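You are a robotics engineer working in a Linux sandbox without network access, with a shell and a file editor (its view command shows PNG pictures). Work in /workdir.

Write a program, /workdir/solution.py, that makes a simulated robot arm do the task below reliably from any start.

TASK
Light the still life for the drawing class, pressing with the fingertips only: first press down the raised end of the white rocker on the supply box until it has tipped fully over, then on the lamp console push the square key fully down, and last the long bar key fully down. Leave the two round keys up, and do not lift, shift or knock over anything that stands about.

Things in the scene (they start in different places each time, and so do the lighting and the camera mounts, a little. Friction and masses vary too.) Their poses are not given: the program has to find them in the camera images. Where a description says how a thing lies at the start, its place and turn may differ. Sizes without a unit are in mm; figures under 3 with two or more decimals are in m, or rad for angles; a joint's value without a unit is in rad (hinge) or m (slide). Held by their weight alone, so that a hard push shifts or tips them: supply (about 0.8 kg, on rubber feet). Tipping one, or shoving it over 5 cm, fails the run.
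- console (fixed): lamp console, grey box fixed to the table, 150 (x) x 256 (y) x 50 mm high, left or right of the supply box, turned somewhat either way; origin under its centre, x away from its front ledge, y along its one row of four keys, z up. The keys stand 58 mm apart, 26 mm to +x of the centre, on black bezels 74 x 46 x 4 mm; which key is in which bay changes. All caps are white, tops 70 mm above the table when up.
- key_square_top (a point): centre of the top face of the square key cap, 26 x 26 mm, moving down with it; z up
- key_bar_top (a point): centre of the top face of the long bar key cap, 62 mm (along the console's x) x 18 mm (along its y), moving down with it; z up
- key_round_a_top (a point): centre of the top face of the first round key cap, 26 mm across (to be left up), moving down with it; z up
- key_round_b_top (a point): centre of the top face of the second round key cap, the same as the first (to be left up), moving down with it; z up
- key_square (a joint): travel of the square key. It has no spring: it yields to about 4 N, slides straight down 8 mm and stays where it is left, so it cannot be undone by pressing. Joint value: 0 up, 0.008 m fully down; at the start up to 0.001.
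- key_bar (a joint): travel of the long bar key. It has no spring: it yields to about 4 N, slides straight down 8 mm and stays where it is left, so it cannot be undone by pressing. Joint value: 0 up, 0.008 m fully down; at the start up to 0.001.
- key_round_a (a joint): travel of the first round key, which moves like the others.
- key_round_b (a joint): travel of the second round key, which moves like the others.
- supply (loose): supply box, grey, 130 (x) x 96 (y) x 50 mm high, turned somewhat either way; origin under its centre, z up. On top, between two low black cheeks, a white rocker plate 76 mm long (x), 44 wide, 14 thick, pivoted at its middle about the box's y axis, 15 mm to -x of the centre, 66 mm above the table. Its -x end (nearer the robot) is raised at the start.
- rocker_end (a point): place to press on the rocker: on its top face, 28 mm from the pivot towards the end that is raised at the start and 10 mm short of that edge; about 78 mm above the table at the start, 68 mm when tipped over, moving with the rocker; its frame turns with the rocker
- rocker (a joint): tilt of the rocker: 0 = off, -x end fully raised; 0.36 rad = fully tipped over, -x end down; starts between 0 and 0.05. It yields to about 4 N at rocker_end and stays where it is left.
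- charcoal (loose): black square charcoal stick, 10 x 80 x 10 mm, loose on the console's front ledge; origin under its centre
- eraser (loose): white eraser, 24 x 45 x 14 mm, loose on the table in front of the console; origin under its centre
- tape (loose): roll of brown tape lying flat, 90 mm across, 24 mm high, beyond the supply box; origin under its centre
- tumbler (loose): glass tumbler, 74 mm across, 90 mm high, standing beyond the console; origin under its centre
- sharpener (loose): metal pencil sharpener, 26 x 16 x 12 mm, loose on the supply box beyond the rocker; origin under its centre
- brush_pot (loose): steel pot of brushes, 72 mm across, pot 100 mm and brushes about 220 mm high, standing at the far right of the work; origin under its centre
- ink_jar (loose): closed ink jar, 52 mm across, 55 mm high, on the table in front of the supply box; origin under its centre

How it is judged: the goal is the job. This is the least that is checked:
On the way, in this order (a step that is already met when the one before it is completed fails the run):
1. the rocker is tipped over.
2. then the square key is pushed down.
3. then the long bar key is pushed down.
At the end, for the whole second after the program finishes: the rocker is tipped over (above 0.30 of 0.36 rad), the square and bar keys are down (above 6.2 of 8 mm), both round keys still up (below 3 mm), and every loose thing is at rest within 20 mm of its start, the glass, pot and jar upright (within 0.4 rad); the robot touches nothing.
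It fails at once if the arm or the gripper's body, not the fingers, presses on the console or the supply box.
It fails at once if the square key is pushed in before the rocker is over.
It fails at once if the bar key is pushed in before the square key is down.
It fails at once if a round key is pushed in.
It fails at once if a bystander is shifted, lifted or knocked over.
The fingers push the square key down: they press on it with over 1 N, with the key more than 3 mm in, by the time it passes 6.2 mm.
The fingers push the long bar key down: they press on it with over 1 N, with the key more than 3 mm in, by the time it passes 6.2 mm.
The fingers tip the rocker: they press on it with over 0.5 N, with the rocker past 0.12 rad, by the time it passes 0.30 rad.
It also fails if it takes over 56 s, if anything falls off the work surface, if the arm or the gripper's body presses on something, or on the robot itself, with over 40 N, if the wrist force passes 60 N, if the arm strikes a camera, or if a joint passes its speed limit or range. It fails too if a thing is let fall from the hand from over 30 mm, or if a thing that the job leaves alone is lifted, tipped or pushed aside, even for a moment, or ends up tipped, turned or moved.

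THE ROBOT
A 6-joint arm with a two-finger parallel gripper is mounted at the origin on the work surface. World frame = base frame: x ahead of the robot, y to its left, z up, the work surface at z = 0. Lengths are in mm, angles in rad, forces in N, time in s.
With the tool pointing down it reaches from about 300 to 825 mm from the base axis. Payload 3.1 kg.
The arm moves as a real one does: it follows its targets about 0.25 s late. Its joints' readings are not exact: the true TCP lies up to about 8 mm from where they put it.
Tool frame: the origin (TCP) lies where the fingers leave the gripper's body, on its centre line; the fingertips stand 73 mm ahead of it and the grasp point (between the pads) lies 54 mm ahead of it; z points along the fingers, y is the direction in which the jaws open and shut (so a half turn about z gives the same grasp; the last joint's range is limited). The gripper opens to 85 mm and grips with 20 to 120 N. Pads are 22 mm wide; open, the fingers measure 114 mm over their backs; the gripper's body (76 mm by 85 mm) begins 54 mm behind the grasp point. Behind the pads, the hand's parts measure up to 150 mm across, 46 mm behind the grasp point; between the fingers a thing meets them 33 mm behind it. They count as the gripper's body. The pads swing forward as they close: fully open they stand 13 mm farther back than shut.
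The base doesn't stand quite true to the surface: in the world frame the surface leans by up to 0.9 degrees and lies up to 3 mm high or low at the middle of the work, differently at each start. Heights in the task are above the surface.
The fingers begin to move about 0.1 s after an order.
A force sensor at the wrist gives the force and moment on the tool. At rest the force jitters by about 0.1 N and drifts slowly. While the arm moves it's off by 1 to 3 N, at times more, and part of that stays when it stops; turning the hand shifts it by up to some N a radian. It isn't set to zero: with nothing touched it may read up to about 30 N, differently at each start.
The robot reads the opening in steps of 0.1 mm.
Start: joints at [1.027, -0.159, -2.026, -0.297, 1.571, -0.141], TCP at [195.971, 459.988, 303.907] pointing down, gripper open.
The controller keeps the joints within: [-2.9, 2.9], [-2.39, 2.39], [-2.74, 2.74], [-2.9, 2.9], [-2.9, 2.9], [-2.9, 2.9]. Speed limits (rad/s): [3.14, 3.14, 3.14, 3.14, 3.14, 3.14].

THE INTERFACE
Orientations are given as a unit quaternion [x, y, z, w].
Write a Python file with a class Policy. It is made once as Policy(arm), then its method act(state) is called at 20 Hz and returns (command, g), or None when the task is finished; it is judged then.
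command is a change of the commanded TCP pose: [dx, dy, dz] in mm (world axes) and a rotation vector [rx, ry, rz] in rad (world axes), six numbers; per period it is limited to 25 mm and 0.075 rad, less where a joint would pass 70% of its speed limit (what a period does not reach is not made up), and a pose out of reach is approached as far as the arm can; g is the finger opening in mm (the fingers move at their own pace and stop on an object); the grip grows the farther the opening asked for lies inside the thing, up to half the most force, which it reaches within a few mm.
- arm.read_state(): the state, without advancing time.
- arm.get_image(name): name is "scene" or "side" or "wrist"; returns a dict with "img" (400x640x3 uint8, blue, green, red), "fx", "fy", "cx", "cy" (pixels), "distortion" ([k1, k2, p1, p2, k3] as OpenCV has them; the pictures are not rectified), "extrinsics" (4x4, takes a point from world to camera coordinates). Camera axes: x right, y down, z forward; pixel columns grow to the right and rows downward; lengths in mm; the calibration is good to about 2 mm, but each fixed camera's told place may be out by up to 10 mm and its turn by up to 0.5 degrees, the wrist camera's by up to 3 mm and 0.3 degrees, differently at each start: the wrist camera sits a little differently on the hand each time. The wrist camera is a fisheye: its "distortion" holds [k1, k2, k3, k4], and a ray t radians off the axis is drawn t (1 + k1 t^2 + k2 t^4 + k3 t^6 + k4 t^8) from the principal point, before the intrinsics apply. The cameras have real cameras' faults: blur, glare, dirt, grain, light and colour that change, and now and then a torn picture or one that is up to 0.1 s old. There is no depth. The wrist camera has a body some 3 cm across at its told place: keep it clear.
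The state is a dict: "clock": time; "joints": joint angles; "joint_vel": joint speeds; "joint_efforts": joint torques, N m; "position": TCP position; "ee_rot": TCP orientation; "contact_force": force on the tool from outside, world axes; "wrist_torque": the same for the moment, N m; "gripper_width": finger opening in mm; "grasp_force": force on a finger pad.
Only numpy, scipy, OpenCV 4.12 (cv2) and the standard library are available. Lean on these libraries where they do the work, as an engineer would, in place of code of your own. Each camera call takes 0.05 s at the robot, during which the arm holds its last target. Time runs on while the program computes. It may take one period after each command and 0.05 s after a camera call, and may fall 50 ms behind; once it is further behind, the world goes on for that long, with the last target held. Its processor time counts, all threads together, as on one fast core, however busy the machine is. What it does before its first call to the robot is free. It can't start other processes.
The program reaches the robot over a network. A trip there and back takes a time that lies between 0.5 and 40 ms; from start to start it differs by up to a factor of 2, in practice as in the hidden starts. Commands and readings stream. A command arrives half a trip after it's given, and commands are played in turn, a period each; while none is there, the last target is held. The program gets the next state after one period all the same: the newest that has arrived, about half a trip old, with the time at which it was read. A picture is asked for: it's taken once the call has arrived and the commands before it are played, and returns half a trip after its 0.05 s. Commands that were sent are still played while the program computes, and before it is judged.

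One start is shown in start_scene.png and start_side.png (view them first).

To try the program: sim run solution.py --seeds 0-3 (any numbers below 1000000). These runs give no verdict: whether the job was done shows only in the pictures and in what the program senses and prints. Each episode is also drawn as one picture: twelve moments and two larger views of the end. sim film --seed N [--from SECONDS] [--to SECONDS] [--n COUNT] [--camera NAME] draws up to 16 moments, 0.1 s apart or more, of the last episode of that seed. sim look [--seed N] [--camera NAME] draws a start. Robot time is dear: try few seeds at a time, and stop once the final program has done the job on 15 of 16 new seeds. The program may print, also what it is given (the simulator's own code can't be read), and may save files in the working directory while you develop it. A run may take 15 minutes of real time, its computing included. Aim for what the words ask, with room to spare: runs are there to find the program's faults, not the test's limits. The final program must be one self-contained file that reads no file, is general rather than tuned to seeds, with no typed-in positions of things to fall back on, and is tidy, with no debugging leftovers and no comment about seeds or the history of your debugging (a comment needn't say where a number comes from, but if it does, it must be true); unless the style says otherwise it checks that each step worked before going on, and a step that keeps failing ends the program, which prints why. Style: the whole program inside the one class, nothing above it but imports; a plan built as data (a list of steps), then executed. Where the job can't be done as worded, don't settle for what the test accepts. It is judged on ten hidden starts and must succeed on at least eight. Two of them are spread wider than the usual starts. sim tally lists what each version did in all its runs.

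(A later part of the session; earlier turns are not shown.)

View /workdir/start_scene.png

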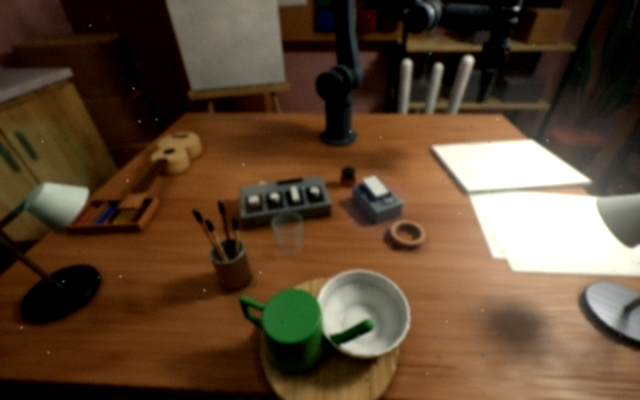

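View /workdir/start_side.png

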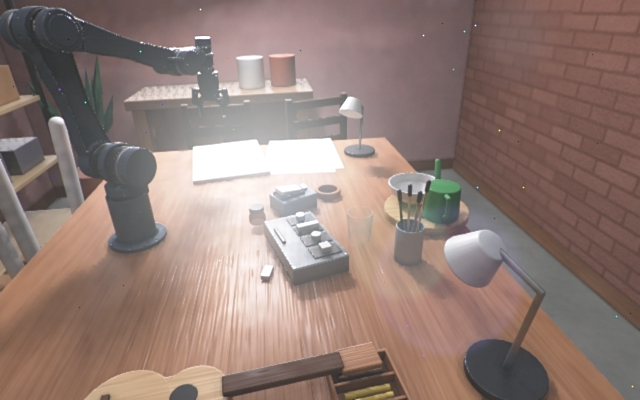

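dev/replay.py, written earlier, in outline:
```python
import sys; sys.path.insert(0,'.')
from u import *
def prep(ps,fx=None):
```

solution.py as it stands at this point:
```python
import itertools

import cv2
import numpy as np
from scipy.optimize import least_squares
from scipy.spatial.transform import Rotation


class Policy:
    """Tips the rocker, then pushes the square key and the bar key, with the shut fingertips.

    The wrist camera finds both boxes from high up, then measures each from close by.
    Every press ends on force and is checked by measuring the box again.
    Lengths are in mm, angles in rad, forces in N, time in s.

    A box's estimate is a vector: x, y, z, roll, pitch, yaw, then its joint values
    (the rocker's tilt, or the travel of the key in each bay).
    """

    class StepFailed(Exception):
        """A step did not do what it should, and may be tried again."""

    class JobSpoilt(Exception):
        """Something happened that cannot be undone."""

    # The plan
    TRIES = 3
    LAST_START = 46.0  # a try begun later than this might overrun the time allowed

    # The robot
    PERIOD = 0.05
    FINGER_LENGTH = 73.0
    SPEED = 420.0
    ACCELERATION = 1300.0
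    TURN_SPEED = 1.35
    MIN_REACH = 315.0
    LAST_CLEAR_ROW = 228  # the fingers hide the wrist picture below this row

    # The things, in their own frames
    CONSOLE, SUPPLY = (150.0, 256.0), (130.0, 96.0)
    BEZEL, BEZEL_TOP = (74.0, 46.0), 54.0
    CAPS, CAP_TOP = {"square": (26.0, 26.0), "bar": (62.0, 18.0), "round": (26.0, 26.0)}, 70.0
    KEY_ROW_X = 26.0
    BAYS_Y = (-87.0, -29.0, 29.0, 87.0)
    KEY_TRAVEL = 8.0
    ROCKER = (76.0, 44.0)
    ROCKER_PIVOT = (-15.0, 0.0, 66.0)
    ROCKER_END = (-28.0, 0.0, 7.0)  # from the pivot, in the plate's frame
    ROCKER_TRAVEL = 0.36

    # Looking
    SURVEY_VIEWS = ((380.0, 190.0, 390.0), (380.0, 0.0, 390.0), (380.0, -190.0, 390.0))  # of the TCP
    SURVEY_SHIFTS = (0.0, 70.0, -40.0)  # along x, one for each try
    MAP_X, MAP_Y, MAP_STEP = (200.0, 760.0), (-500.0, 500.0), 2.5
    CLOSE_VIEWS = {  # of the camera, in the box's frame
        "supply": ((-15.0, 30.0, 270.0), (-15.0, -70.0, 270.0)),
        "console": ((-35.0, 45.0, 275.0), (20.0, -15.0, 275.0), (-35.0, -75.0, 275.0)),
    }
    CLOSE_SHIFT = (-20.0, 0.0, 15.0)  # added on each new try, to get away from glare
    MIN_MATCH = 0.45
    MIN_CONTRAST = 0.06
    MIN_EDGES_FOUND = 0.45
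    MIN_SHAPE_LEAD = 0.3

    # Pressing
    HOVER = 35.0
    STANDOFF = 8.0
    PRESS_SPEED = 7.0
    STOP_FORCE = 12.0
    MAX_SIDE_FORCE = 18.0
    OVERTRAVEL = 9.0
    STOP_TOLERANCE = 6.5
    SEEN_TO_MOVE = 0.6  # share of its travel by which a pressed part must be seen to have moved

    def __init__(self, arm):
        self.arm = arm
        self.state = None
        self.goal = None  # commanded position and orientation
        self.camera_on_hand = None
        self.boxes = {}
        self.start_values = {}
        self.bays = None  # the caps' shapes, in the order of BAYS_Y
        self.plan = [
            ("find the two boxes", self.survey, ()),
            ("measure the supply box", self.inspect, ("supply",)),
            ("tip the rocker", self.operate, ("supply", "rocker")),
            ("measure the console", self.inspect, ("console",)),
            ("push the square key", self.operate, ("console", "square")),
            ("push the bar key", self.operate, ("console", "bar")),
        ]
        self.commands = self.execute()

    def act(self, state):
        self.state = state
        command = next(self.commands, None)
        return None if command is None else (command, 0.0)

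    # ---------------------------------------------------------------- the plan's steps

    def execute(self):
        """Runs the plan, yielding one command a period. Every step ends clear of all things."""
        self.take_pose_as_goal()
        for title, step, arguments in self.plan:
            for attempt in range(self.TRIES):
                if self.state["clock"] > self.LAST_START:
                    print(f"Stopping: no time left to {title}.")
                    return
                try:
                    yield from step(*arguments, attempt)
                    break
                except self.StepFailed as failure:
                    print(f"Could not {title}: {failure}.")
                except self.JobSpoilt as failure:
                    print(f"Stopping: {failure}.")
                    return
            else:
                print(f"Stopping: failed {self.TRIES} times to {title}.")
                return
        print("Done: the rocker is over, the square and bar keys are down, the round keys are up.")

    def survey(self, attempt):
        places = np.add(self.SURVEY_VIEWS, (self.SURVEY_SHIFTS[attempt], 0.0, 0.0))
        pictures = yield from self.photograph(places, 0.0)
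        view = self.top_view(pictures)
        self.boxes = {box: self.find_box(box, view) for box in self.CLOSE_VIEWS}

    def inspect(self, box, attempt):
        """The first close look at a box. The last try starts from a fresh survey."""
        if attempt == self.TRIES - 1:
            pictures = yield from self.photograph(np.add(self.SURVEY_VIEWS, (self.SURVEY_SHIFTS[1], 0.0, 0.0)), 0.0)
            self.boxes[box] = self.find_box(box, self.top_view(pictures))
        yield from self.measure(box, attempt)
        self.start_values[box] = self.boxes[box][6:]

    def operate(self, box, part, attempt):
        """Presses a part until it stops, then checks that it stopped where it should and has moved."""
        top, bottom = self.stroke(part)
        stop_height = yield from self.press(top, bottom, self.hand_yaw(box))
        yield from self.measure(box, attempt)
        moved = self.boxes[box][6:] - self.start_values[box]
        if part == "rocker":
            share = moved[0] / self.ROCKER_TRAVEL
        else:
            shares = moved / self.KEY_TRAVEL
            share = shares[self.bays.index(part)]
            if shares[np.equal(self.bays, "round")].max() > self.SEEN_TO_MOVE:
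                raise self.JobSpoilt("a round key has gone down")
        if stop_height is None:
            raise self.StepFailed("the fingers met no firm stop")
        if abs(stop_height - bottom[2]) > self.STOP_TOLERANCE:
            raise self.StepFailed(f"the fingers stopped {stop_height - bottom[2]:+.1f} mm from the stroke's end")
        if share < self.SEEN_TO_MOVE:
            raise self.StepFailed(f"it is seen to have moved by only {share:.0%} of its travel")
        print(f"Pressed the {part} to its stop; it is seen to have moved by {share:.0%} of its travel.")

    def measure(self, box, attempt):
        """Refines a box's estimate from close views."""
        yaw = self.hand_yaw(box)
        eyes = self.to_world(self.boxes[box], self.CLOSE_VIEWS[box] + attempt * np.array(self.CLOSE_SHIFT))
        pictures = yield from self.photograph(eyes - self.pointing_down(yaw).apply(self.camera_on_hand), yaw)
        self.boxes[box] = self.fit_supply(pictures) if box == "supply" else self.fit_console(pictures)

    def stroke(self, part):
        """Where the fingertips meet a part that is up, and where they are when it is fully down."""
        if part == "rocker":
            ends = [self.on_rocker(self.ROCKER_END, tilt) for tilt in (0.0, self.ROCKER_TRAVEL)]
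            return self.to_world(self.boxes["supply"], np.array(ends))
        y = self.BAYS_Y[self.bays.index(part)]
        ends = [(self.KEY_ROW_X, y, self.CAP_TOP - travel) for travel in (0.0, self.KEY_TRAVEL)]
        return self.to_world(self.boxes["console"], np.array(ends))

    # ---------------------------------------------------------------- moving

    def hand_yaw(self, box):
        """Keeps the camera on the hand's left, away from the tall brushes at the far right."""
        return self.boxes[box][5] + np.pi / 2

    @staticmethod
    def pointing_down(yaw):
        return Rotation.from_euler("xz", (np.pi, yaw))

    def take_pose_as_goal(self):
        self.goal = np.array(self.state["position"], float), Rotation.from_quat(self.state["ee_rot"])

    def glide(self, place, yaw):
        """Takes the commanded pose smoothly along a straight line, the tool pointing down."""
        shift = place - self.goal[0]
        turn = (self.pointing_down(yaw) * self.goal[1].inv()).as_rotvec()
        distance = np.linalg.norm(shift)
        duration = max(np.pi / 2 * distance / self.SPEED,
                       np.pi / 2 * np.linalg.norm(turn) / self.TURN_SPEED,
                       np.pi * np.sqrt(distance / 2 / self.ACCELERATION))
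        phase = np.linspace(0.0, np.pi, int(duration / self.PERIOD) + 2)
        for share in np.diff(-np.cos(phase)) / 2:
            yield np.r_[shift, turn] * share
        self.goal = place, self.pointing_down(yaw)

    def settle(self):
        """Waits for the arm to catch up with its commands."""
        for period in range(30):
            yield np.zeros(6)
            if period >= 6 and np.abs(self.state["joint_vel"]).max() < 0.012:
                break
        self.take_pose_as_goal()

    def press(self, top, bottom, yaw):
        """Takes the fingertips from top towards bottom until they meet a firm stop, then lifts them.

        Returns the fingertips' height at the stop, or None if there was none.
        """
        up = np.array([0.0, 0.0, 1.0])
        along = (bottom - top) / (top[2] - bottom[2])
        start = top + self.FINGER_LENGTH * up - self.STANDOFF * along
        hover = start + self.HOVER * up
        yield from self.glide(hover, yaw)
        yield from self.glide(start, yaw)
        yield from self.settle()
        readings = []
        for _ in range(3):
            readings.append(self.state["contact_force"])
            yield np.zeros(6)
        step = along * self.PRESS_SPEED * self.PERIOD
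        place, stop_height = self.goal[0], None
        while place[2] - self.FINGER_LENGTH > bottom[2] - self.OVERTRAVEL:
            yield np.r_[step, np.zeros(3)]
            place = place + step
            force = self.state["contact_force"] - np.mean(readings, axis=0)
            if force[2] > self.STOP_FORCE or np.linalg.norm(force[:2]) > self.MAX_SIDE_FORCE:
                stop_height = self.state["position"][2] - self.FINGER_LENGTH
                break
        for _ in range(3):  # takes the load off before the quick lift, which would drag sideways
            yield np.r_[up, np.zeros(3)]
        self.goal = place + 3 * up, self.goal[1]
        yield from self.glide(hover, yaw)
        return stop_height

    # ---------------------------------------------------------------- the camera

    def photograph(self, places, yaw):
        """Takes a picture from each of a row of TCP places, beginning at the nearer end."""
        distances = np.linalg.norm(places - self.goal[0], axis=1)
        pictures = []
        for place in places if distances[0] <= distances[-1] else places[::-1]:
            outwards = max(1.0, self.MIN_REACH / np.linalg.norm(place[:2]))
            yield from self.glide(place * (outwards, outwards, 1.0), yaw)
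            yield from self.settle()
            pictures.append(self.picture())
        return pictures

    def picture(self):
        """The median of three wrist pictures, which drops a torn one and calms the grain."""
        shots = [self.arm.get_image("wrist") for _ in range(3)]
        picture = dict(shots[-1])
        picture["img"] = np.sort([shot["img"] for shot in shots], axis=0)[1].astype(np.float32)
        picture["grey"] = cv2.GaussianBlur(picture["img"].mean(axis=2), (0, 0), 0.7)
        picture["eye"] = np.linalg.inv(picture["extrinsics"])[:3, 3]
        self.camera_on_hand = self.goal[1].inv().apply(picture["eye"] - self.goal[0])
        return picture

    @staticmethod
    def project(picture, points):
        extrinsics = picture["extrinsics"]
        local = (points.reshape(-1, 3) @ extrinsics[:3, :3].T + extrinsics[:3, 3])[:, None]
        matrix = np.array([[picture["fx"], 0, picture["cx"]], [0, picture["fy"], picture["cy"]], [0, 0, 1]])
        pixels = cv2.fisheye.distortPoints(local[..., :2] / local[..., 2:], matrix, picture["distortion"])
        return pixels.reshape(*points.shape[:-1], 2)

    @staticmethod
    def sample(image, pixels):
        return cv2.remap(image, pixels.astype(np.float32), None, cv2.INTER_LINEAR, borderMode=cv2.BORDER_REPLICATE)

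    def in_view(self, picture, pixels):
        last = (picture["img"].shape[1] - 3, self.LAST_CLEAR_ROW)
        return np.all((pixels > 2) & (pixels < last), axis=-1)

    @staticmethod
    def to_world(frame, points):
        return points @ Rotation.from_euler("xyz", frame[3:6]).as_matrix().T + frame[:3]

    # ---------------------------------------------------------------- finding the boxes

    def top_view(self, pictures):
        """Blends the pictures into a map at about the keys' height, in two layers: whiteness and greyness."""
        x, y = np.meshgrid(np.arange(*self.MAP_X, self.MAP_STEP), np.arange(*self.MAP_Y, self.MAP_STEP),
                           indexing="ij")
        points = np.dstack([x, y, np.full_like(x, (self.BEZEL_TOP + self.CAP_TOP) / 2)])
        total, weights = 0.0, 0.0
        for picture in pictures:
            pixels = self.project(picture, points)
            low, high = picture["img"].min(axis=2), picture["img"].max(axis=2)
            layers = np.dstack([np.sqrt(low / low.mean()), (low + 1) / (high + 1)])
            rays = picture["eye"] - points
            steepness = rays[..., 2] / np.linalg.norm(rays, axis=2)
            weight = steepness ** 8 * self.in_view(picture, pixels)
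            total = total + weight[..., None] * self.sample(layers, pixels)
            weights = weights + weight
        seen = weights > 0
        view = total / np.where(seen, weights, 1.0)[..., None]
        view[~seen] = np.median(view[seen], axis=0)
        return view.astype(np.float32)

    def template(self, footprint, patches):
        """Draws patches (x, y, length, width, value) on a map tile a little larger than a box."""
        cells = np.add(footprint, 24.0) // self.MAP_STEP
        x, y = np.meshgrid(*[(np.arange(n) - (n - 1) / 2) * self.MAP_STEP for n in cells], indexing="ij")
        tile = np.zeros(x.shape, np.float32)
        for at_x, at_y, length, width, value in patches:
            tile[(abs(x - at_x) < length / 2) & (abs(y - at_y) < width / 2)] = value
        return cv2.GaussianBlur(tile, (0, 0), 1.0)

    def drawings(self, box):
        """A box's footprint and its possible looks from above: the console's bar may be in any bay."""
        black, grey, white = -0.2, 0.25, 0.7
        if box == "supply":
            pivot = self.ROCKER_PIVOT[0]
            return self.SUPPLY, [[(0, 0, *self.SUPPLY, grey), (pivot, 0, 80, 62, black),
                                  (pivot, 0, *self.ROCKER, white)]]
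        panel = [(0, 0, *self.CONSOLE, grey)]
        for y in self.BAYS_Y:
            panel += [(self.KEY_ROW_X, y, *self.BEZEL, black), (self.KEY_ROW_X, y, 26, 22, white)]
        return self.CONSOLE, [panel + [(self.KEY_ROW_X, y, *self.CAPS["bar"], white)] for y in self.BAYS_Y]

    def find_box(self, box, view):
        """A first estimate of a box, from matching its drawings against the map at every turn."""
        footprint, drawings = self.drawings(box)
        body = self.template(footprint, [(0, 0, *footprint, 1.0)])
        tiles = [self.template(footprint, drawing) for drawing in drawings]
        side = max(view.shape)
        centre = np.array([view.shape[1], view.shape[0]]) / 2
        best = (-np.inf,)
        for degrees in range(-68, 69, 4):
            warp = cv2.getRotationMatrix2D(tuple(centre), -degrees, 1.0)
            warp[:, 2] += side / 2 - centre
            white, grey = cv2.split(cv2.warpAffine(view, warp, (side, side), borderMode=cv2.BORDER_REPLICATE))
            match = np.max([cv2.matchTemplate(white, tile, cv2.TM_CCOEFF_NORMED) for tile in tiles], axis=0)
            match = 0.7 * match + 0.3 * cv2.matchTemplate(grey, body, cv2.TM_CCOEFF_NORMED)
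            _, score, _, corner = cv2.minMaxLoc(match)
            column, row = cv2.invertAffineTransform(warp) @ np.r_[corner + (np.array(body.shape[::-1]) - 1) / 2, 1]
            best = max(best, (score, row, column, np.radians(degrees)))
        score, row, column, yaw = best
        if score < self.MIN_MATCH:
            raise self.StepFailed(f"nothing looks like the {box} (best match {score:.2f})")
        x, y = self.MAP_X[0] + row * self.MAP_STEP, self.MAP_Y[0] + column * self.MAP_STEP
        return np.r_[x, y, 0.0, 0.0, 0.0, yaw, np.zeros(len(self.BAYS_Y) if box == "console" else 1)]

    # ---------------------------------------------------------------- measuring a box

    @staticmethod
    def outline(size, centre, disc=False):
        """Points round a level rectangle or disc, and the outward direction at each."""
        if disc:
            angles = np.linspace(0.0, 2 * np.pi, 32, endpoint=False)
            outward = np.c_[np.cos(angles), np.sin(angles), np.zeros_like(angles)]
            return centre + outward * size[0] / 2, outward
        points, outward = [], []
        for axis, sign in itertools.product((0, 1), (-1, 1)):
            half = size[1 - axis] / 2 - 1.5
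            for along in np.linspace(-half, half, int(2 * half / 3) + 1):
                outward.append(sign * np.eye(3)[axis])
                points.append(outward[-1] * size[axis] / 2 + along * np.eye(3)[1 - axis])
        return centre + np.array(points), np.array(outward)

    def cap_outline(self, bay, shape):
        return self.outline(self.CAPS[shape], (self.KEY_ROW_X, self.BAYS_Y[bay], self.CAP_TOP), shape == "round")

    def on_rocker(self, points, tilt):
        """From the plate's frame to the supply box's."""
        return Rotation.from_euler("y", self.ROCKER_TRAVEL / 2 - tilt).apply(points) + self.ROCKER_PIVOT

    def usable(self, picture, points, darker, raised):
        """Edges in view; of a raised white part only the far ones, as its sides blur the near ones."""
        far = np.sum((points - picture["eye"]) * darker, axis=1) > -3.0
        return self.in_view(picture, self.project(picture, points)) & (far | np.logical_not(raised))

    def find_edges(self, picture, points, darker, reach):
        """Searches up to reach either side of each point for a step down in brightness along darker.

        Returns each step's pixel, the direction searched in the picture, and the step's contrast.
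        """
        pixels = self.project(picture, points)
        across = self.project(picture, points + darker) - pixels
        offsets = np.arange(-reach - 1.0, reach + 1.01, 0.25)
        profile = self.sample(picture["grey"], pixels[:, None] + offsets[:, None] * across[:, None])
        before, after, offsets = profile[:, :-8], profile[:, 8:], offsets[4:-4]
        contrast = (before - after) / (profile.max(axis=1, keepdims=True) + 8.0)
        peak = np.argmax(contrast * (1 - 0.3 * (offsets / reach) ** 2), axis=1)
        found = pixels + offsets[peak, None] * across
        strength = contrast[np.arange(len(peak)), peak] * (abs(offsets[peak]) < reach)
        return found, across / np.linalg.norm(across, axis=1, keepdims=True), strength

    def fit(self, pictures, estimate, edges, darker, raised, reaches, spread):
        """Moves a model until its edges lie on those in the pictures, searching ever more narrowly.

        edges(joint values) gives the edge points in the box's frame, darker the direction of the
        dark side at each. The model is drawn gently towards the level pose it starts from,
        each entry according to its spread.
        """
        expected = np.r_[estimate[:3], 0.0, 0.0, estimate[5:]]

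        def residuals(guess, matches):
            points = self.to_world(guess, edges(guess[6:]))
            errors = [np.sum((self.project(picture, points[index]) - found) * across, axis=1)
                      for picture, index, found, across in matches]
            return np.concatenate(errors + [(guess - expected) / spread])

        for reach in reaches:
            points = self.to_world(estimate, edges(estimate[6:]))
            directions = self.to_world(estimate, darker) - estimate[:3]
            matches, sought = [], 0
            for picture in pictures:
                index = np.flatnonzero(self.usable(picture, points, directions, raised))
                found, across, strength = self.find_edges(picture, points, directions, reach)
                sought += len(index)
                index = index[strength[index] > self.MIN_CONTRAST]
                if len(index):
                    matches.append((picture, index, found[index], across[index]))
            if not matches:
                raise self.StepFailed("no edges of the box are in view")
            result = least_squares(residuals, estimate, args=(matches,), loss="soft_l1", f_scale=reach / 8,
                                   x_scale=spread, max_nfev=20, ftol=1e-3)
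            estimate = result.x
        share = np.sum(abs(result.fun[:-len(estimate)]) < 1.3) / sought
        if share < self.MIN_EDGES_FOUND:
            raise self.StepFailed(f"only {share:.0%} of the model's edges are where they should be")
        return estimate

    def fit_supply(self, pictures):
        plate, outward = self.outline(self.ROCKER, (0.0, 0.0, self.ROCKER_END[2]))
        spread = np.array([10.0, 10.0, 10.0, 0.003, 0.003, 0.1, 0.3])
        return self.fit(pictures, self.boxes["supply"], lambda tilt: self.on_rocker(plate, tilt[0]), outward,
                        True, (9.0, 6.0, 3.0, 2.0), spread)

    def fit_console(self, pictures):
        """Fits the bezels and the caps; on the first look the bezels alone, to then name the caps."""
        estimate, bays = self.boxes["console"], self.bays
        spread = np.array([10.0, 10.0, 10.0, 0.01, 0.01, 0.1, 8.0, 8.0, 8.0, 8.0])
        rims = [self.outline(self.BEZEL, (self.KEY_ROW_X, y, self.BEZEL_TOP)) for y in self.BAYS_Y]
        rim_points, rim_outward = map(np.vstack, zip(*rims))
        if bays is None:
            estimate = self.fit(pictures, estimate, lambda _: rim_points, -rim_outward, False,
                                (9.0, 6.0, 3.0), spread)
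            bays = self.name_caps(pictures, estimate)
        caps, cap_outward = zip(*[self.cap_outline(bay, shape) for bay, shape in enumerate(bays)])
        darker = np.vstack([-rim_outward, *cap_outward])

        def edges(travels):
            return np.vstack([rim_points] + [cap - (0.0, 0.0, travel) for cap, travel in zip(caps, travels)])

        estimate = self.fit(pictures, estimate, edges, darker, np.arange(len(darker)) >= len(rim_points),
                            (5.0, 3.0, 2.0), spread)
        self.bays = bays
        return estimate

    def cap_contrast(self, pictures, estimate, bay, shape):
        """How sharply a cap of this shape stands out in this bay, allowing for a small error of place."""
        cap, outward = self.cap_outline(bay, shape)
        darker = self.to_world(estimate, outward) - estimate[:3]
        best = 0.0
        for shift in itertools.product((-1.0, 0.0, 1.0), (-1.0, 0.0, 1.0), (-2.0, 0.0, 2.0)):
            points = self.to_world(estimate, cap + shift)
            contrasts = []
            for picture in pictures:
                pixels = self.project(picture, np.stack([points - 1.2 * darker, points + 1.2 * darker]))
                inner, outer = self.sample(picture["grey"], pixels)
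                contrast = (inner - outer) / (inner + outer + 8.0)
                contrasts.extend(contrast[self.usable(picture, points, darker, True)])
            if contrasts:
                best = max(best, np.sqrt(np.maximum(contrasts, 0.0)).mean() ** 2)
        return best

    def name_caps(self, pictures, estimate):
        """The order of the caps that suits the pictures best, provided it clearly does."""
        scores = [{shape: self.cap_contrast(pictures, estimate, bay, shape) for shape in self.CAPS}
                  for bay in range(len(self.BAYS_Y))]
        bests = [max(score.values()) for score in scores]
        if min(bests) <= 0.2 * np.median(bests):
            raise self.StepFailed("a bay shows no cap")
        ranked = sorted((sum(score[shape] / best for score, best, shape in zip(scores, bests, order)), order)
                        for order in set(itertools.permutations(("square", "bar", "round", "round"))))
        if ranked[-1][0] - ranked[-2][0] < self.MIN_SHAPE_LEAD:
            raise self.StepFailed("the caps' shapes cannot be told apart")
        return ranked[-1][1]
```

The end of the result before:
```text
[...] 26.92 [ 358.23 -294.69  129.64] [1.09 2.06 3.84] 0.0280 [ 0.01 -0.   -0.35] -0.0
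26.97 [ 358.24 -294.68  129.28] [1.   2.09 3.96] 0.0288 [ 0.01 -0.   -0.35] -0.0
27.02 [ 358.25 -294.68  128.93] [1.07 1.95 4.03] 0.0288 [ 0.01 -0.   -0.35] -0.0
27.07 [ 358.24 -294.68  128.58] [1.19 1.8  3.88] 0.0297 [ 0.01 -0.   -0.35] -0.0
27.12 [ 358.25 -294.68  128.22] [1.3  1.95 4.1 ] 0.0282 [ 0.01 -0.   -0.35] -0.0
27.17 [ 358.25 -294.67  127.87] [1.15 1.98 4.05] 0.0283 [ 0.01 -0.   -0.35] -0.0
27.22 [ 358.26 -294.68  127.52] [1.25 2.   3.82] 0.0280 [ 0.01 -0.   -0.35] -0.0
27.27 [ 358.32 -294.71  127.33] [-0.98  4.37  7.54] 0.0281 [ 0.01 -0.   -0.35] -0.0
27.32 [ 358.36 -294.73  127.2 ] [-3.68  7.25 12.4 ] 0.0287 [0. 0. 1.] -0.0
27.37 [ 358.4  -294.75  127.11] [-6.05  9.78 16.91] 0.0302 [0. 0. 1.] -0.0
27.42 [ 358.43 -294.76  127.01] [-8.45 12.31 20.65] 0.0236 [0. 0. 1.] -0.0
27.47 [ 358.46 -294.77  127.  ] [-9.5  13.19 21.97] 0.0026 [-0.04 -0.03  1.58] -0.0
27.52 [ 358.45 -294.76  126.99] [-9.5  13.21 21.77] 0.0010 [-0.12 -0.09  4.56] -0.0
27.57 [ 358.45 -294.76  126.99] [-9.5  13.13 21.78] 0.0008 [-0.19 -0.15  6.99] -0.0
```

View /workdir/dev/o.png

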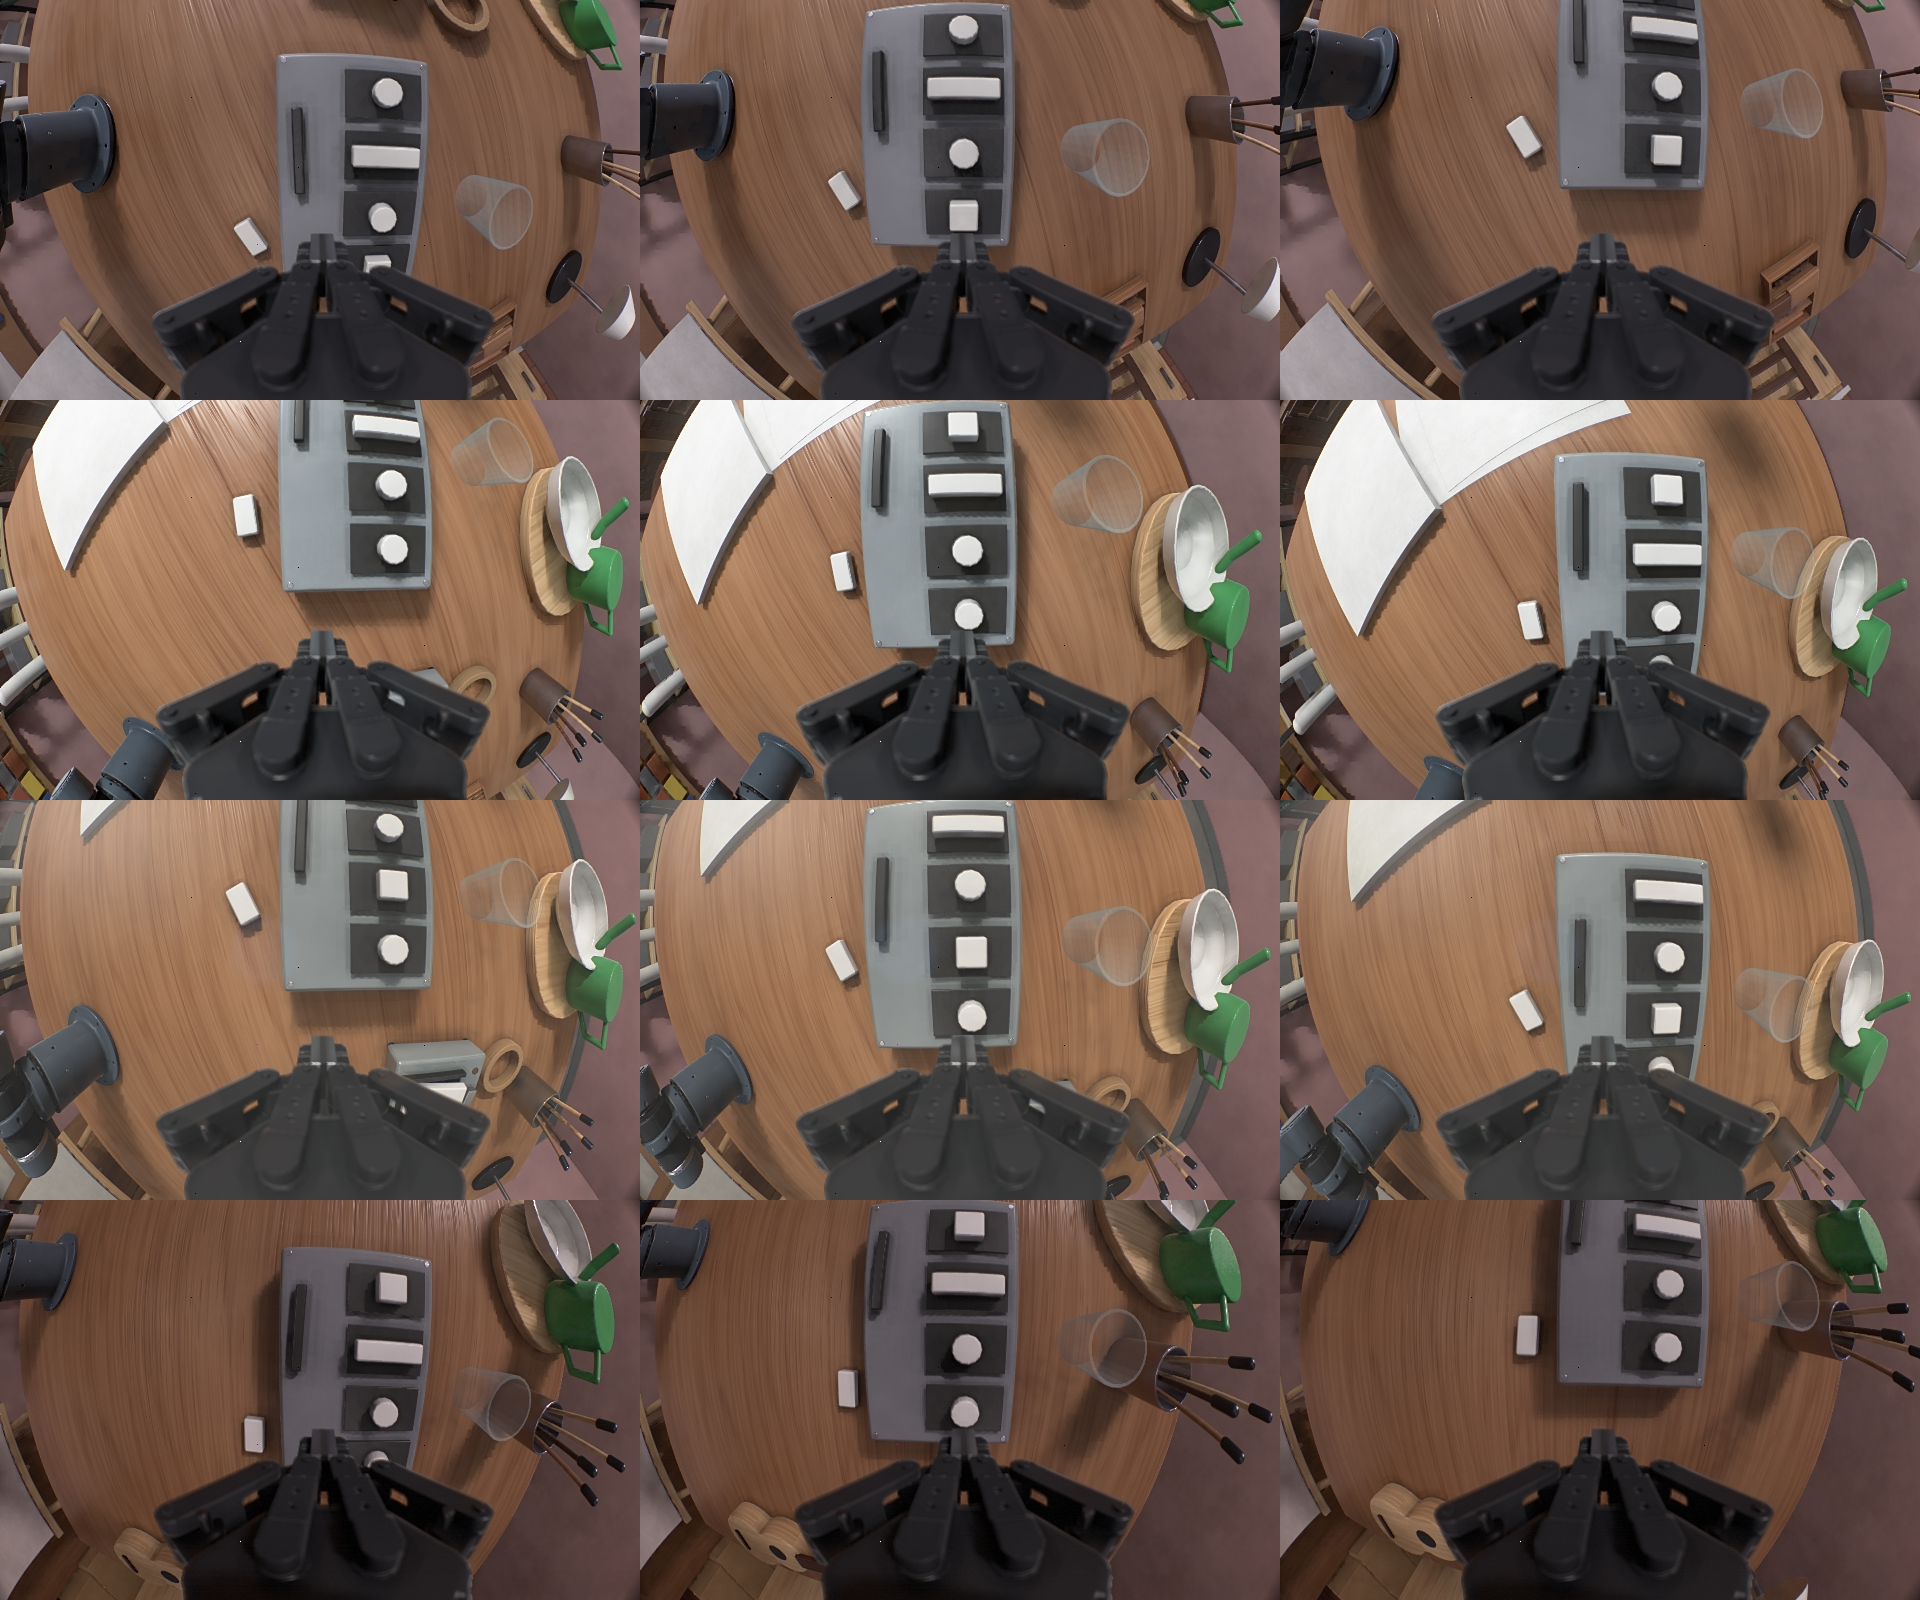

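```bash
cd /workdir; cat > dev/stress.py <<'E'
from replay import *
rng=np.random.default_rng(0)
Y,X=np.mgrid[:400,:640]
def blob(s):
    c=rng.uniform([300,60],[400,200]); return np.exp(-((X-c[0])**2+(Y-c[1])**2)/2/s**2)[...,None]
FX={'jit6':(None,6),
'blur':(lambda i:cv2.GaussianBlur(i,(0,0),1.8),0),
'bright':(lambda i:np.clip(i*190/np.median(i[:220,200:440]),0,255),0),
'dark':(lambda i:np.clip(i*25/np.median(i[:220,200:440])+rng.normal(0,3,i.shape),0,255),0),
'glare':(lambda i:np.clip(i+130*blob(60),0,255),0),
'dirt':(lambda i:(lambda b:i*(1-b)+60*b)(.85*blob(22)),0)}
for k,(fx,j) in FX.items():
    print('==',k)
    for f in sorted(glob.glob('dev/data/[bc]_*')): replay(f,fx,j)
E
python3 dev/stress.py
```

```text
== jit6
320162  sup 0.89/0.54 con 0.78/0.57 e1.00 d8[-0.03] e1.00 d1[0.34] e0.27 FAIL only 27% of the model's edges are where they should be
320775 srbr sup 0.85/0.55 con 0.81/0.55 e1.00 d13[0.] e1.00 d2[0.37] e0.77 lead1.03 min0.80 e0.89 d13[ 1.84  1.78 -0.13  0.89] e0.87 d0[ 9.8   1.51 -0.24  0.73] e0.89 d0[9.81 1.65 7.28 0.63]
568606 srbr sup 0.88/0.56 con 0.78/0.61 e1.00 d11[0.04] e1.00 d0[0.38] e0.86 lead1.12 min0.88 e0.91 d11[2.42 2.48 0.52 1.27] e0.93 d0[10.89  2.98  0.64  1.32] e0.95 d0[10.21  2.77  7.61  1.26]
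569502 rrbs sup 0.88/0.54 con 0.75/0.51 e0.74 d8[-0.17] e0.63 d2[-0.14] e0.86 lead1.14 min0.86 e0.93 d11[3.4  1.5  0.48 1.08] e0.89 d0[3.76 1.62 0.65 8.51] e0.88 d0[3.3  1.24 8.13 8.18]
569527 rsrb sup 0.89/0.53 con 0.84/0.63 e1.00 d10[0.] e1.00 d1[0.38] e0.85 lead1.14 min0.79 e0.92 d12[2.56 1.8  0.9  0.51] e0.91 d0[3.18 9.78 1.2  0.35] e0.89 d0[ 2.9  10.25  1.08  8.43]
571225 rrbs sup 0.81/0.55 con 0.76/0.59 e1.00 d12[-0.] e1.00 d1[0.36] e0.67 lead1.15 min0.84 e0.81 d14[2.06 3.03 1.11 1.5 ] e0.80 d0[2.42 3.43 1.32 8.75] e0.76 d0[2.84 3.35 8.63 9.32]
== blur
320162 bsrr sup 0.91/0.55 con 0.78/0.56 e1.00 d5[-0.04] e1.00 d2[0.35] e0.68 lead0.82 min0.98 e0.86 d5[2.23 0.23 2.54 2.6 ] e0.83 d1[2.98 9.07 3.35 2.85] e0.85 d1[8.87 9.07 2.89 2.82]
320775 srbr sup 0.88/0.61 con 0.81/0.54 e0.96 d7[-0.03] e0.99 d2[0.38] e0.70 lead0.68 min0.78 e0.86 d8[3.16 3.13 0.83 1.99] e0.85 d0[11.27  2.74  0.58  1.81] e0.86 d0[10.97  2.74  7.54  1.51]
568606 srbr sup 0.89/0.58 con 0.78/0.60 e1.00 d4[0.03] e1.00 d0[0.39] e0.73 lead0.75 min0.86 e0.83 d6[3.13 3.33 0.85 1.58] e0.84 d0[11.16  3.57  0.88  1.78] e0.84 d0[10.5   3.25  7.62  1.27]
569502 rrbs sup 0.90/0.54 con 0.75/0.50 e1.00 d2[0.01] e1.00 d1[0.37] e0.75 lead0.70 min0.82 e0.87 d4[4.71 2.37 0.54 1.34] e0.86 d1[4.98 2.66 1.16 8.97] e0.83 d1[4.7  1.89 8.37 8.94]
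569527 rsrb sup 0.90/0.53 con 0.84/0.62 e1.00 d7[-0.02] e1.00 d1[0.39] e0.78 lead0.68 min0.74 e0.87 d5[4.12 2.3  0.98 0.18] e0.86 d0[ 5.04 10.21  1.46  0.15] e0.83 d0[ 4.34 10.49  1.85  8.05]
571225 rrbs sup 0.84/0.53 con 0.76/0.59 e1.00 d2[-0.01] e1.00 d1[0.36] e0.63 lead0.64 min0.81 e0.78 d4[3.91 4.   1.11 1.53] e0.79 d1[4.32 4.19 2.02 8.96] e0.75 d0[4.75 4.29 9.32 9.15]
== bright
320162 bsrr sup 0.79/0.56 con 0.75/0.54 e1.00 d5[-0.02] e1.00 d1[0.36] e0.75 lead1.29 min0.82 e0.92 d8[ 0.71 -1.    1.07  1.27] e0.88 d0[0.81 7.79 1.39 1.47] e0.91 d0[7.85 7.58 1.41 1.4 ]
320775 srbr sup 0.80/0.53 con 0.78/0.54 e0.97 d6[-0.] e1.00 d2[0.37] e0.76 lead1.04 min0.79 e0.89 d7[ 1.47  1.56 -0.31  0.7 ] e0.87 d0[ 9.47  1.52 -0.51  0.6 ] e0.89 d0[9.53 1.52 6.94 0.42]
568606 srbr sup 0.77/0.56 con 0.72/0.56 e1.00 d3[0.04] e1.00 d1[0.37] e0.86 lead1.17 min0.87 e0.91 d6[ 0.8   1.02 -0.89  0.28] e0.93 d0[ 8.93  1.77 -0.57  0.64] e0.96 d0[9.48 1.57 6.54 0.58]
569502 rrbs sup 0.80/0.57 con 0.72/0.50 e0.99 d2[0.02] e0.99 d0[0.36] e0.84 lead1.17 min0.82 e0.92 d3[ 2.49  0.75 -0.35  0.61] e0.89 d0[ 2.87  0.77 -0.09  7.91] e0.88 d0[2.6  0.51 7.38 7.84]
569527 rsrb sup 0.84/0.57 con 0.81/0.60 e0.99 d6[0.] e1.00 d1[0.37] e0.86 lead1.18 min0.72 e0.92 d5[ 2.03  0.81  0.03 -0.27] e0.92 d0[ 2.1   8.39  0.58 -0.2 ] e0.89 d0[2.42 8.64 0.69 7.69]
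571225 rrbs sup 0.69/0.56 con 0.72/0.56 e1.00 d2[-0.] e1.00 d1[0.35] e0.63 lead1.26 min0.82 e0.80 d5[0.88 1.92 0.03 0.7 ] e0.80 d0[1.21 2.06 0.03 7.43] e0.75 d0[1.78 2.42 7.55 8.02]
== dark
320162 bsrr sup 0.84/0.54 con 0.73/0.56 e1.00 d4[-0.03] e1.00 d1[0.35] e0.75 lead1.15 min0.98 e0.91 d5[1.33 0.16 2.14 1.93] e0.87 d0[2.   8.63 2.52 2.35] e0.90 d0[8.4  9.   2.6  2.17]
320775 srbr sup 0.80/0.52 con 0.76/0.54 e1.00 d6[0.] e1.00 d2[0.37] e0.74 lead1.03 min0.81 e0.89 d5[ 1.73  1.88 -0.15  0.84] e0.87 d0[ 9.77  1.63 -0.29  0.91] e0.88 d0[10.09  1.52  7.32  0.58]
568606 srbr sup 0.80/0.49 con 0.74/0.59 e1.00 d4[0.04] e1.00 d0[0.37] e0.84 lead1.13 min0.89 e0.90 d6[2.58 2.62 0.56 1.29] e0.90 d0[10.24  2.76  0.52  1.38] e0.93 d0[9.97 2.72 7.63 1.41]
569502 rrbs sup 0.81/0.51 con 0.67/0.48 e1.00 d2[0.02] e1.00 d1[0.37] e0.84 lead1.12 min0.86 e0.91 d4[3.2  1.54 0.49 1.15] e0.88 d0[3.8  1.67 0.8  8.7 ] e0.88 d1[3.38 1.18 8.22 8.24]
569527 rsrb sup 0.84/0.51 con 0.80/0.60 e1.00 d7[-0.] e1.00 d1[0.38] e0.83 lead1.12 min0.80 e0.92 d5[2.56 1.86 0.99 0.6 ] e0.90 d0[ 3.22 10.04  1.27  0.49] e0.89 d0[ 3.06 10.11  1.23  8.38]
571225 rrbs sup 0.74/0.48 con 0.72/0.58 e1.00 d2[-0.] e1.00 d1[0.35] e0.66 lead1.12 min0.99 e0.80 d6[1.93 2.83 1.05 1.49] e0.80 d0[2.38 3.41 1.19 8.75] e0.75 d0[2.89 3.45 8.61 9.09]
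== glare
320162 bsrr sup 0.89/0.53 con 0.78/0.59 e1.00 d6[-0.03] e1.00 d1[0.35] e0.75 lead1.10 min0.88 e0.88 d6[ 1.16 -0.26  2.01  2.13] e0.85 d0[1.87 8.51 2.41 2.25] e0.86 d0[8.37 8.84 2.46 1.81]
320775 srbr sup 0.84/0.69 con 0.73/0.49 e0.92 d6[0.01] e1.00 d2[0.37] e0.79 lead1.10 min0.54 e0.88 d5[ 1.22  1.27 -1.45 -0.02] e0.87 d1[ 9.04  1.63 -0.79  0.67] e0.88 d0[8.67 1.1  6.56 0.43]
568606 srbr sup 0.89/0.55 con 0.66/0.54 e1.00 d4[0.04] e1.00 d1[0.38] e0.78 lead1.09 min0.85 e0.84 d6[ 2.22  1.5  -0.11  1.08] e0.87 d0[9.76 2.13 0.56 1.28] e0.91 d0[9.66 2.21 7.36 1.26]
569502 rrbs sup 0.87/0.62 con 0.72/0.54 e1.00 d2[0.02] e1.00 d1[0.36] e0.84 lead1.11 min0.76 e0.92 d5[3.35 1.35 0.1  1.06] e0.88 d0[2.86 0.77 0.19 8.25] e0.87 d1[2.35 0.44 7.74 8.13]
569527 rsrb sup 0.87/0.61 con 0.77/0.52 e0.98 d9[0.01] e0.92 d1[0.39] e0.83 lead1.20 min0.63 e0.88 d5[2.27 0.62 0.72 0.53] e0.88 d0[2.64 8.87 0.71 0.34] e0.87 d0[2.97 9.31 0.92 8.34]
571225 rrbs sup 0.78/0.64 con 0.76/0.59 e1.00 d2[-0.] e1.00 d1[0.35] e0.62 lead1.12 min0.82 e0.80 d5[2.02 2.92 0.85 1.36] e0.80 d0[1.91 3.42 1.16 8.87] e0.74 d0[2.78 3.16 8.46 9.28]
== dirt
320162 bsrr sup 0.88/0.54 con 0.76/0.57 e1.00 d5[-0.03] e1.00 d1[0.34] e0.74 lead1.22 min0.92 e0.91 d5[1.42 0.18 2.26 2.11] e0.87 d0[2.04 8.73 2.6  2.32] e0.89 d0[8.57 9.02 2.48 2.12]
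320775 srbr sup 0.85/0.55 con 0.76/0.51 e1.00 d6[0.01] e1.00 d2[0.37] e0.76 lead1.04 min0.80 e0.89 d5[ 1.76  1.89 -0.18  0.86] e0.87 d0[ 9.53  1.53 -0.18  0.89] e0.88 d0[9.81 1.68 7.23 0.61]
568606 srbr sup 0.88/0.56 con 0.77/0.61 e1.00 d4[0.03] e1.00 d0[0.38] e0.84 lead1.19 min0.84 e0.90 d6[2.31 2.54 0.62 1.33] e0.93 d0[10.64  2.86  0.73  1.34] e0.95 d0[10.24  2.84  7.6   1.33]
569502 rrbs sup 0.84/0.52 con 0.72/0.48 e1.00 d2[0.01] e1.00 d1[0.37] e0.84 lead1.14 min0.87 e0.93 d4[3.29 1.49 0.43 1.09] e0.88 d0[3.79 1.67 0.66 8.44] e0.88 d0[3.37 1.24 8.3  8.21]
569527 rsrb sup 0.89/0.53 con 0.82/0.60 e1.00 d7[-0.] e1.00 d1[0.38] e0.86 lead1.13 min0.80 e0.92 d5[2.62 1.9  0.95 0.52] e0.89 d0[3.21 9.75 1.21 0.4 ] e0.89 d0[ 2.82 10.11  1.12  8.49]
571225 rrbs sup 0.80/0.55 con 0.77/0.59 e1.00 d2[-0.01] e1.00 d1[0.35] e0.66 lead1.17 min0.95 e0.81 d5[1.95 2.93 1.05 1.43] e0.79 d0[2.45 3.33 1.18 8.75] e0.76 d0[2.61 3.38 8.63 9.18]
```

```bash
cd /workdir; python3 - <<'E'
s=open('solution.py').read()
def rep(a,b):
    global s
    assert s.count(a)==1,a
    s=s.replace(a,b)
rep("LAST_START = 46.0","LAST_START = 45.0")
rep("MIN_MATCH = 0.45","MIN_MATCH = 0.6")
rep("MIN_EDGES_FOUND = 0.45",'MIN_EDGES_FOUND = {"supply": 0.8, "console": 0.48}  # caps and their shadows hide some bezel edges')
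rep("def fit(self, pictures, estimate, edges,","def fit(self, box, pictures, estimate, edges,")
rep("if share < self.MIN_EDGES_FOUND:","if share < self.MIN_EDGES_FOUND[box]:")
rep("of the model's edges are","of the {box}'s edges are")
rep('raise self.StepFailed("no edges of the box are in view")','raise self.StepFailed(f"no edges of the {box} are in view")')
rep('''self.fit(pictures, self.boxes["supply"], lambda tilt: self.on_rocker(plate, tilt[0]), outward,
                        True, (9.0, 6.0, 3.0, 2.0), spread)''','''self.fit("supply", pictures, self.boxes["supply"], lambda tilt: self.on_rocker(plate, tilt[0]),
                        outward, True, (16.0, 10.0, 6.0, 3.0, 2.0), spread)''')
rep('''self.fit(pictures, estimate, lambda _: rim_points, -rim_outward, False,
                                (9.0, 6.0, 3.0), spread)''','''self.fit("console", pictures, estimate, lambda _: rim_points, -rim_outward, False,
                                (14.0, 11.0, 8.0, 5.0, 3.0), spread)''')
rep('''self.fit(pictures, estimate, edges, darker, np.arange(len(darker)) >= len(rim_points),
                            (5.0, 3.0, 2.0), spread)''','''self.fit("console", pictures, estimate, edges, darker, raised, (5.0, 3.0, 2.0), spread)''')
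rep('''*cap_outward])

''','''*cap_outward])
        raised = np.arange(len(darker)) >= len(rim_points)

''')
open('solution.py','w').write(s)
E
sed -i 's/self.MIN_EDGES_FOUND:/self.MIN_EDGES_FOUND[box]:/g' dev/replay.py
cat > dev/jit.py <<'E'
from replay import *
import time
rng=np.random.default_rng(0)
for f in sorted(glob.glob('dev/data/[bc]_*')):
    calls,tr=pickle.load(open(f,'rb')); out=[]
    for kind in('supply','console'):
        c=[c for c in calls if c[0]==kind][0]; ps=prep(c[1])
        p=Policy(None);p.notes=[];p.boxes=dict(c[2]); ref=getattr(p,'fit_'+kind)(ps); bays=p.bays
        out.append(str((c[2][kind]-ref)[[0,1,2,5]]))
        for j in(0,5,8,11):
            ok=fail=bad=0
            for k in range(12 if j else 1):
                p.bays=None; e=ref.copy(); e[3:5]=0; e[6:]=0; e[[0,1,2,5]]+=rng.choice([-1,1],4)*[j,j,j,.04]; p.boxes[kind]=e
                try:
                    r=getattr(p,'fit_'+kind)(ps)
                    if np.linalg.norm((r-ref)[:3])<2 and p.bays==bays: ok+=1
                    else: bad+=1
                except p.StepFailed: fail+=1
            out.append('%d/%d/%d'%(ok,fail,bad))
    print(f[-10:-4],*out)
E
python3 dev/jit.py
```

```text
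320162 [ 0.25  5.06  1.19 -0.01] 1/0/0 12/0/0 12/0/0 12/0/0 [-0.7   8.3  -0.08 -0.04] 1/0/0 12/0/0 12/0/0 12/0/0
320775 [-3.99  3.15 -2.82  0.05] 1/0/0 12/0/0 12/0/0 12/0/0 [-4.04  4.29 -3.82  0.  ] 1/0/0 12/0/0 12/0/0 11/1/0
568606 [-0.79  2.53  2.76  0.01] 1/0/0 12/0/0 12/0/0 10/2/0 [ 0.    3.55  4.97 -0.  ] 1/0/0 12/0/0 12/0/0 12/0/0
569502 [-1.05  1.28 -0.43  0.04] 1/0/0 12/0/0 12/0/0 11/1/0 [-1.27  2.83  2.1  -0.03] 1/0/0 12/0/0 12/0/0 7/5/0
569527 [-5.05  3.23  2.85  0.  ] 1/0/0 12/0/0 12/0/0 11/1/0 [-3.99  3.41  0.74 -0.02] 1/0/0 12/0/0 12/0/0 12/0/0
571225 [-0.56 -1.87  0.81 -0.02] 1/0/0 12/0/0 12/0/0 12/0/0 [-2.43 -2.1   4.38  0.02] 1/0/0 12/0/0 12/0/0 12/0/0
```

```bash
cd /workdir; python3 - <<'E'
import pickle,glob,numpy as np
np.set_printoptions(precision=2,suppress=True)
for f in sorted(glob.glob('dev/data/[bc]_*')):
    calls,tr=pickle.load(open(f,'rb')); J=np.array([s['joints'] for s,_ in tr]); b=calls[-1][2]['console']
    print(J.min(0),J.max(0),'hand yaw - bearing %.2f'%(b[5]+np.pi/2-np.arctan2(b[1],b[0])))
E
python3 - <<'E'
s=open('/workdir/solution.py').read()
def rep(a,b):
    global s
    assert s.count(a)==1,a
    s=s.replace(a,b)
rep('''        """Keeps the camera on the hand's left, away from the tall brushes at the far right."""
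        return self.boxes[box][5] + np.pi / 2
''','''        """Square to the box, with the camera to the left: away from the tall brushes at the far right."""
        x, y, _, _, _, yaw = self.boxes[box][:6]
        return min(yaw + np.pi / 2, np.arctan2(y, x) + self.MAX_HAND_TURN)
''')
rep('''    MIN_REACH = 315.0
''','''    MIN_REACH = 315.0
    MAX_HAND_TURN = 2.15  # from a box's bearing; keeps the last joint within its range
''')
rep('''            pivot = self.ROCKER_PIVOT[0]
            return self.SUPPLY, [[(0, 0, *self.SUPPLY, grey), (pivot, 0, 80, 62, black),''','''            pivot, cheeks = self.ROCKER_PIVOT[0], (80.0, 62.0)
            return self.SUPPLY, [[(0, 0, *self.SUPPLY, grey), (pivot, 0, *cheeks, black),''')
rep('''        panel = [(0, 0, *self.CONSOLE, grey)]
''','''        panel, any_cap = [(0, 0, *self.CONSOLE, grey)], (26.0, 22.0)
''')
rep("(self.KEY_ROW_X, y, 26, 22, white)","(self.KEY_ROW_X, y, *any_cap, white)")
rep('''print(f"Pressed the {part} to its stop; it is seen to have moved by {share:.0%} of its travel.")''',
'''print(f"{part}: pressed to a firm stop, and seen to have moved by {share:.0%} of its travel.")''')
open('/workdir/solution.py','w').write(s)
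E
awk 'length>120' solution.py; sim run solution.py --seeds 100-103
```

```text
[-0.67 -0.59 -2.35 -0.87  1.56 -2.63] [ 1.03  0.46 -1.74  0.1   1.58  0.31] hand yaw - bearing 2.33
[-0.63 -0.59 -2.39 -0.86  1.56 -2.19] [ 1.03  0.38 -1.93  0.1   1.58  0.3 ] hand yaw - bearing 0.74
[-1.03 -0.59 -2.54 -0.93  1.56 -2.25] [ 1.02  0.1  -1.98  0.1   1.58  0.3 ] hand yaw - bearing 1.74
[-0.63 -0.59 -2.45 -0.86  1.55 -1.81] [ 1.03  0.6  -1.61  0.1   1.58  0.31] hand yaw - bearing 0.72
[-0.63 -0.59 -2.39 -0.86  1.56 -1.97] [ 1.03  0.36 -1.95  0.1   1.58  0.3 ] hand yaw - bearing 1.12
[-0.67 -0.59 -2.14 -0.82  1.56 -2.31] [ 1.03  0.44 -1.7   0.1   1.58  0.3 ] hand yaw - bearing 1.94
seed 100: ran (44.83 s, 0.68 s of it while the program computed)
  peaks (forces smoothed over 0.04 s; joint_speed as a share of its limit): {'wrist_N': 26.77, 'joint_speed': 0.38}
  printed:
    rocker: pressed to a firm stop, and seen to have moved by 99% of its travel.
    square: pressed to a firm stop, and seen to have moved by 98% of its travel.
    bar: pressed to a firm stop, and seen to have moved by 94% of its travel.
    Done: the rocker is over, the square and bar keys are down, the round keys are up.
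seed 101: ran (43.51 s, 0.71 s of it while the program computed)
  peaks (forces smoothed over 0.04 s; joint_speed as a share of its limit): {'wrist_N': 26.67, 'joint_speed': 0.25}
  printed:
    rocker: pressed to a firm stop, and seen to have moved by 111% of its travel.
    square: pressed to a firm stop, and seen to have moved by 85% of its travel.
    bar: pressed to a firm stop, and seen to have moved by 89% of its travel.
    Done: the rocker is over, the square and bar keys are down, the round keys are up.
seed 102: ran (42.47 s, 0.7 s of it while the program computed)
  peaks (forces smoothed over 0.04 s; joint_speed as a share of its limit): {'wrist_N': 29.22, 'joint_speed': 0.39}
  printed:
    rocker: pressed to a firm stop, and seen to have moved by 100% of its travel.
    square: pressed to a firm stop, and seen to have moved by 103% of its travel.
    bar: pressed to a firm stop, and seen to have moved by 101% of its travel.
    Done: the rocker is over, the square and bar keys are down, the round keys are up.
seed 103: ran (42.12 s, 0.71 s of it while the program computed)
  peaks (forces smoothed over 0.04 s; joint_speed as a share of its limit): {'wrist_N': 26.49, 'joint_speed': 0.27}
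  printed:
    rocker: pressed to a firm stop, and seen to have moved by 106% of its travel.
    square: pressed to a firm stop, and seen to have moved by 81% of its travel.
    bar: pressed to a firm stop, and seen to have moved by 97% of its travel.
    Done: the rocker is over, the square and bar keys are down, the round keys are up.
seed 100 drawn, picture: /workdir/pics/film_15_100.png
seed 101 drawn, picture: /workdir/pics/film_15_101.png
seed 102 drawn, picture: /workdir/pics/film_15_102.png
seed 103 drawn, picture: /workdir/pics/film_15_103.png
4 run
```

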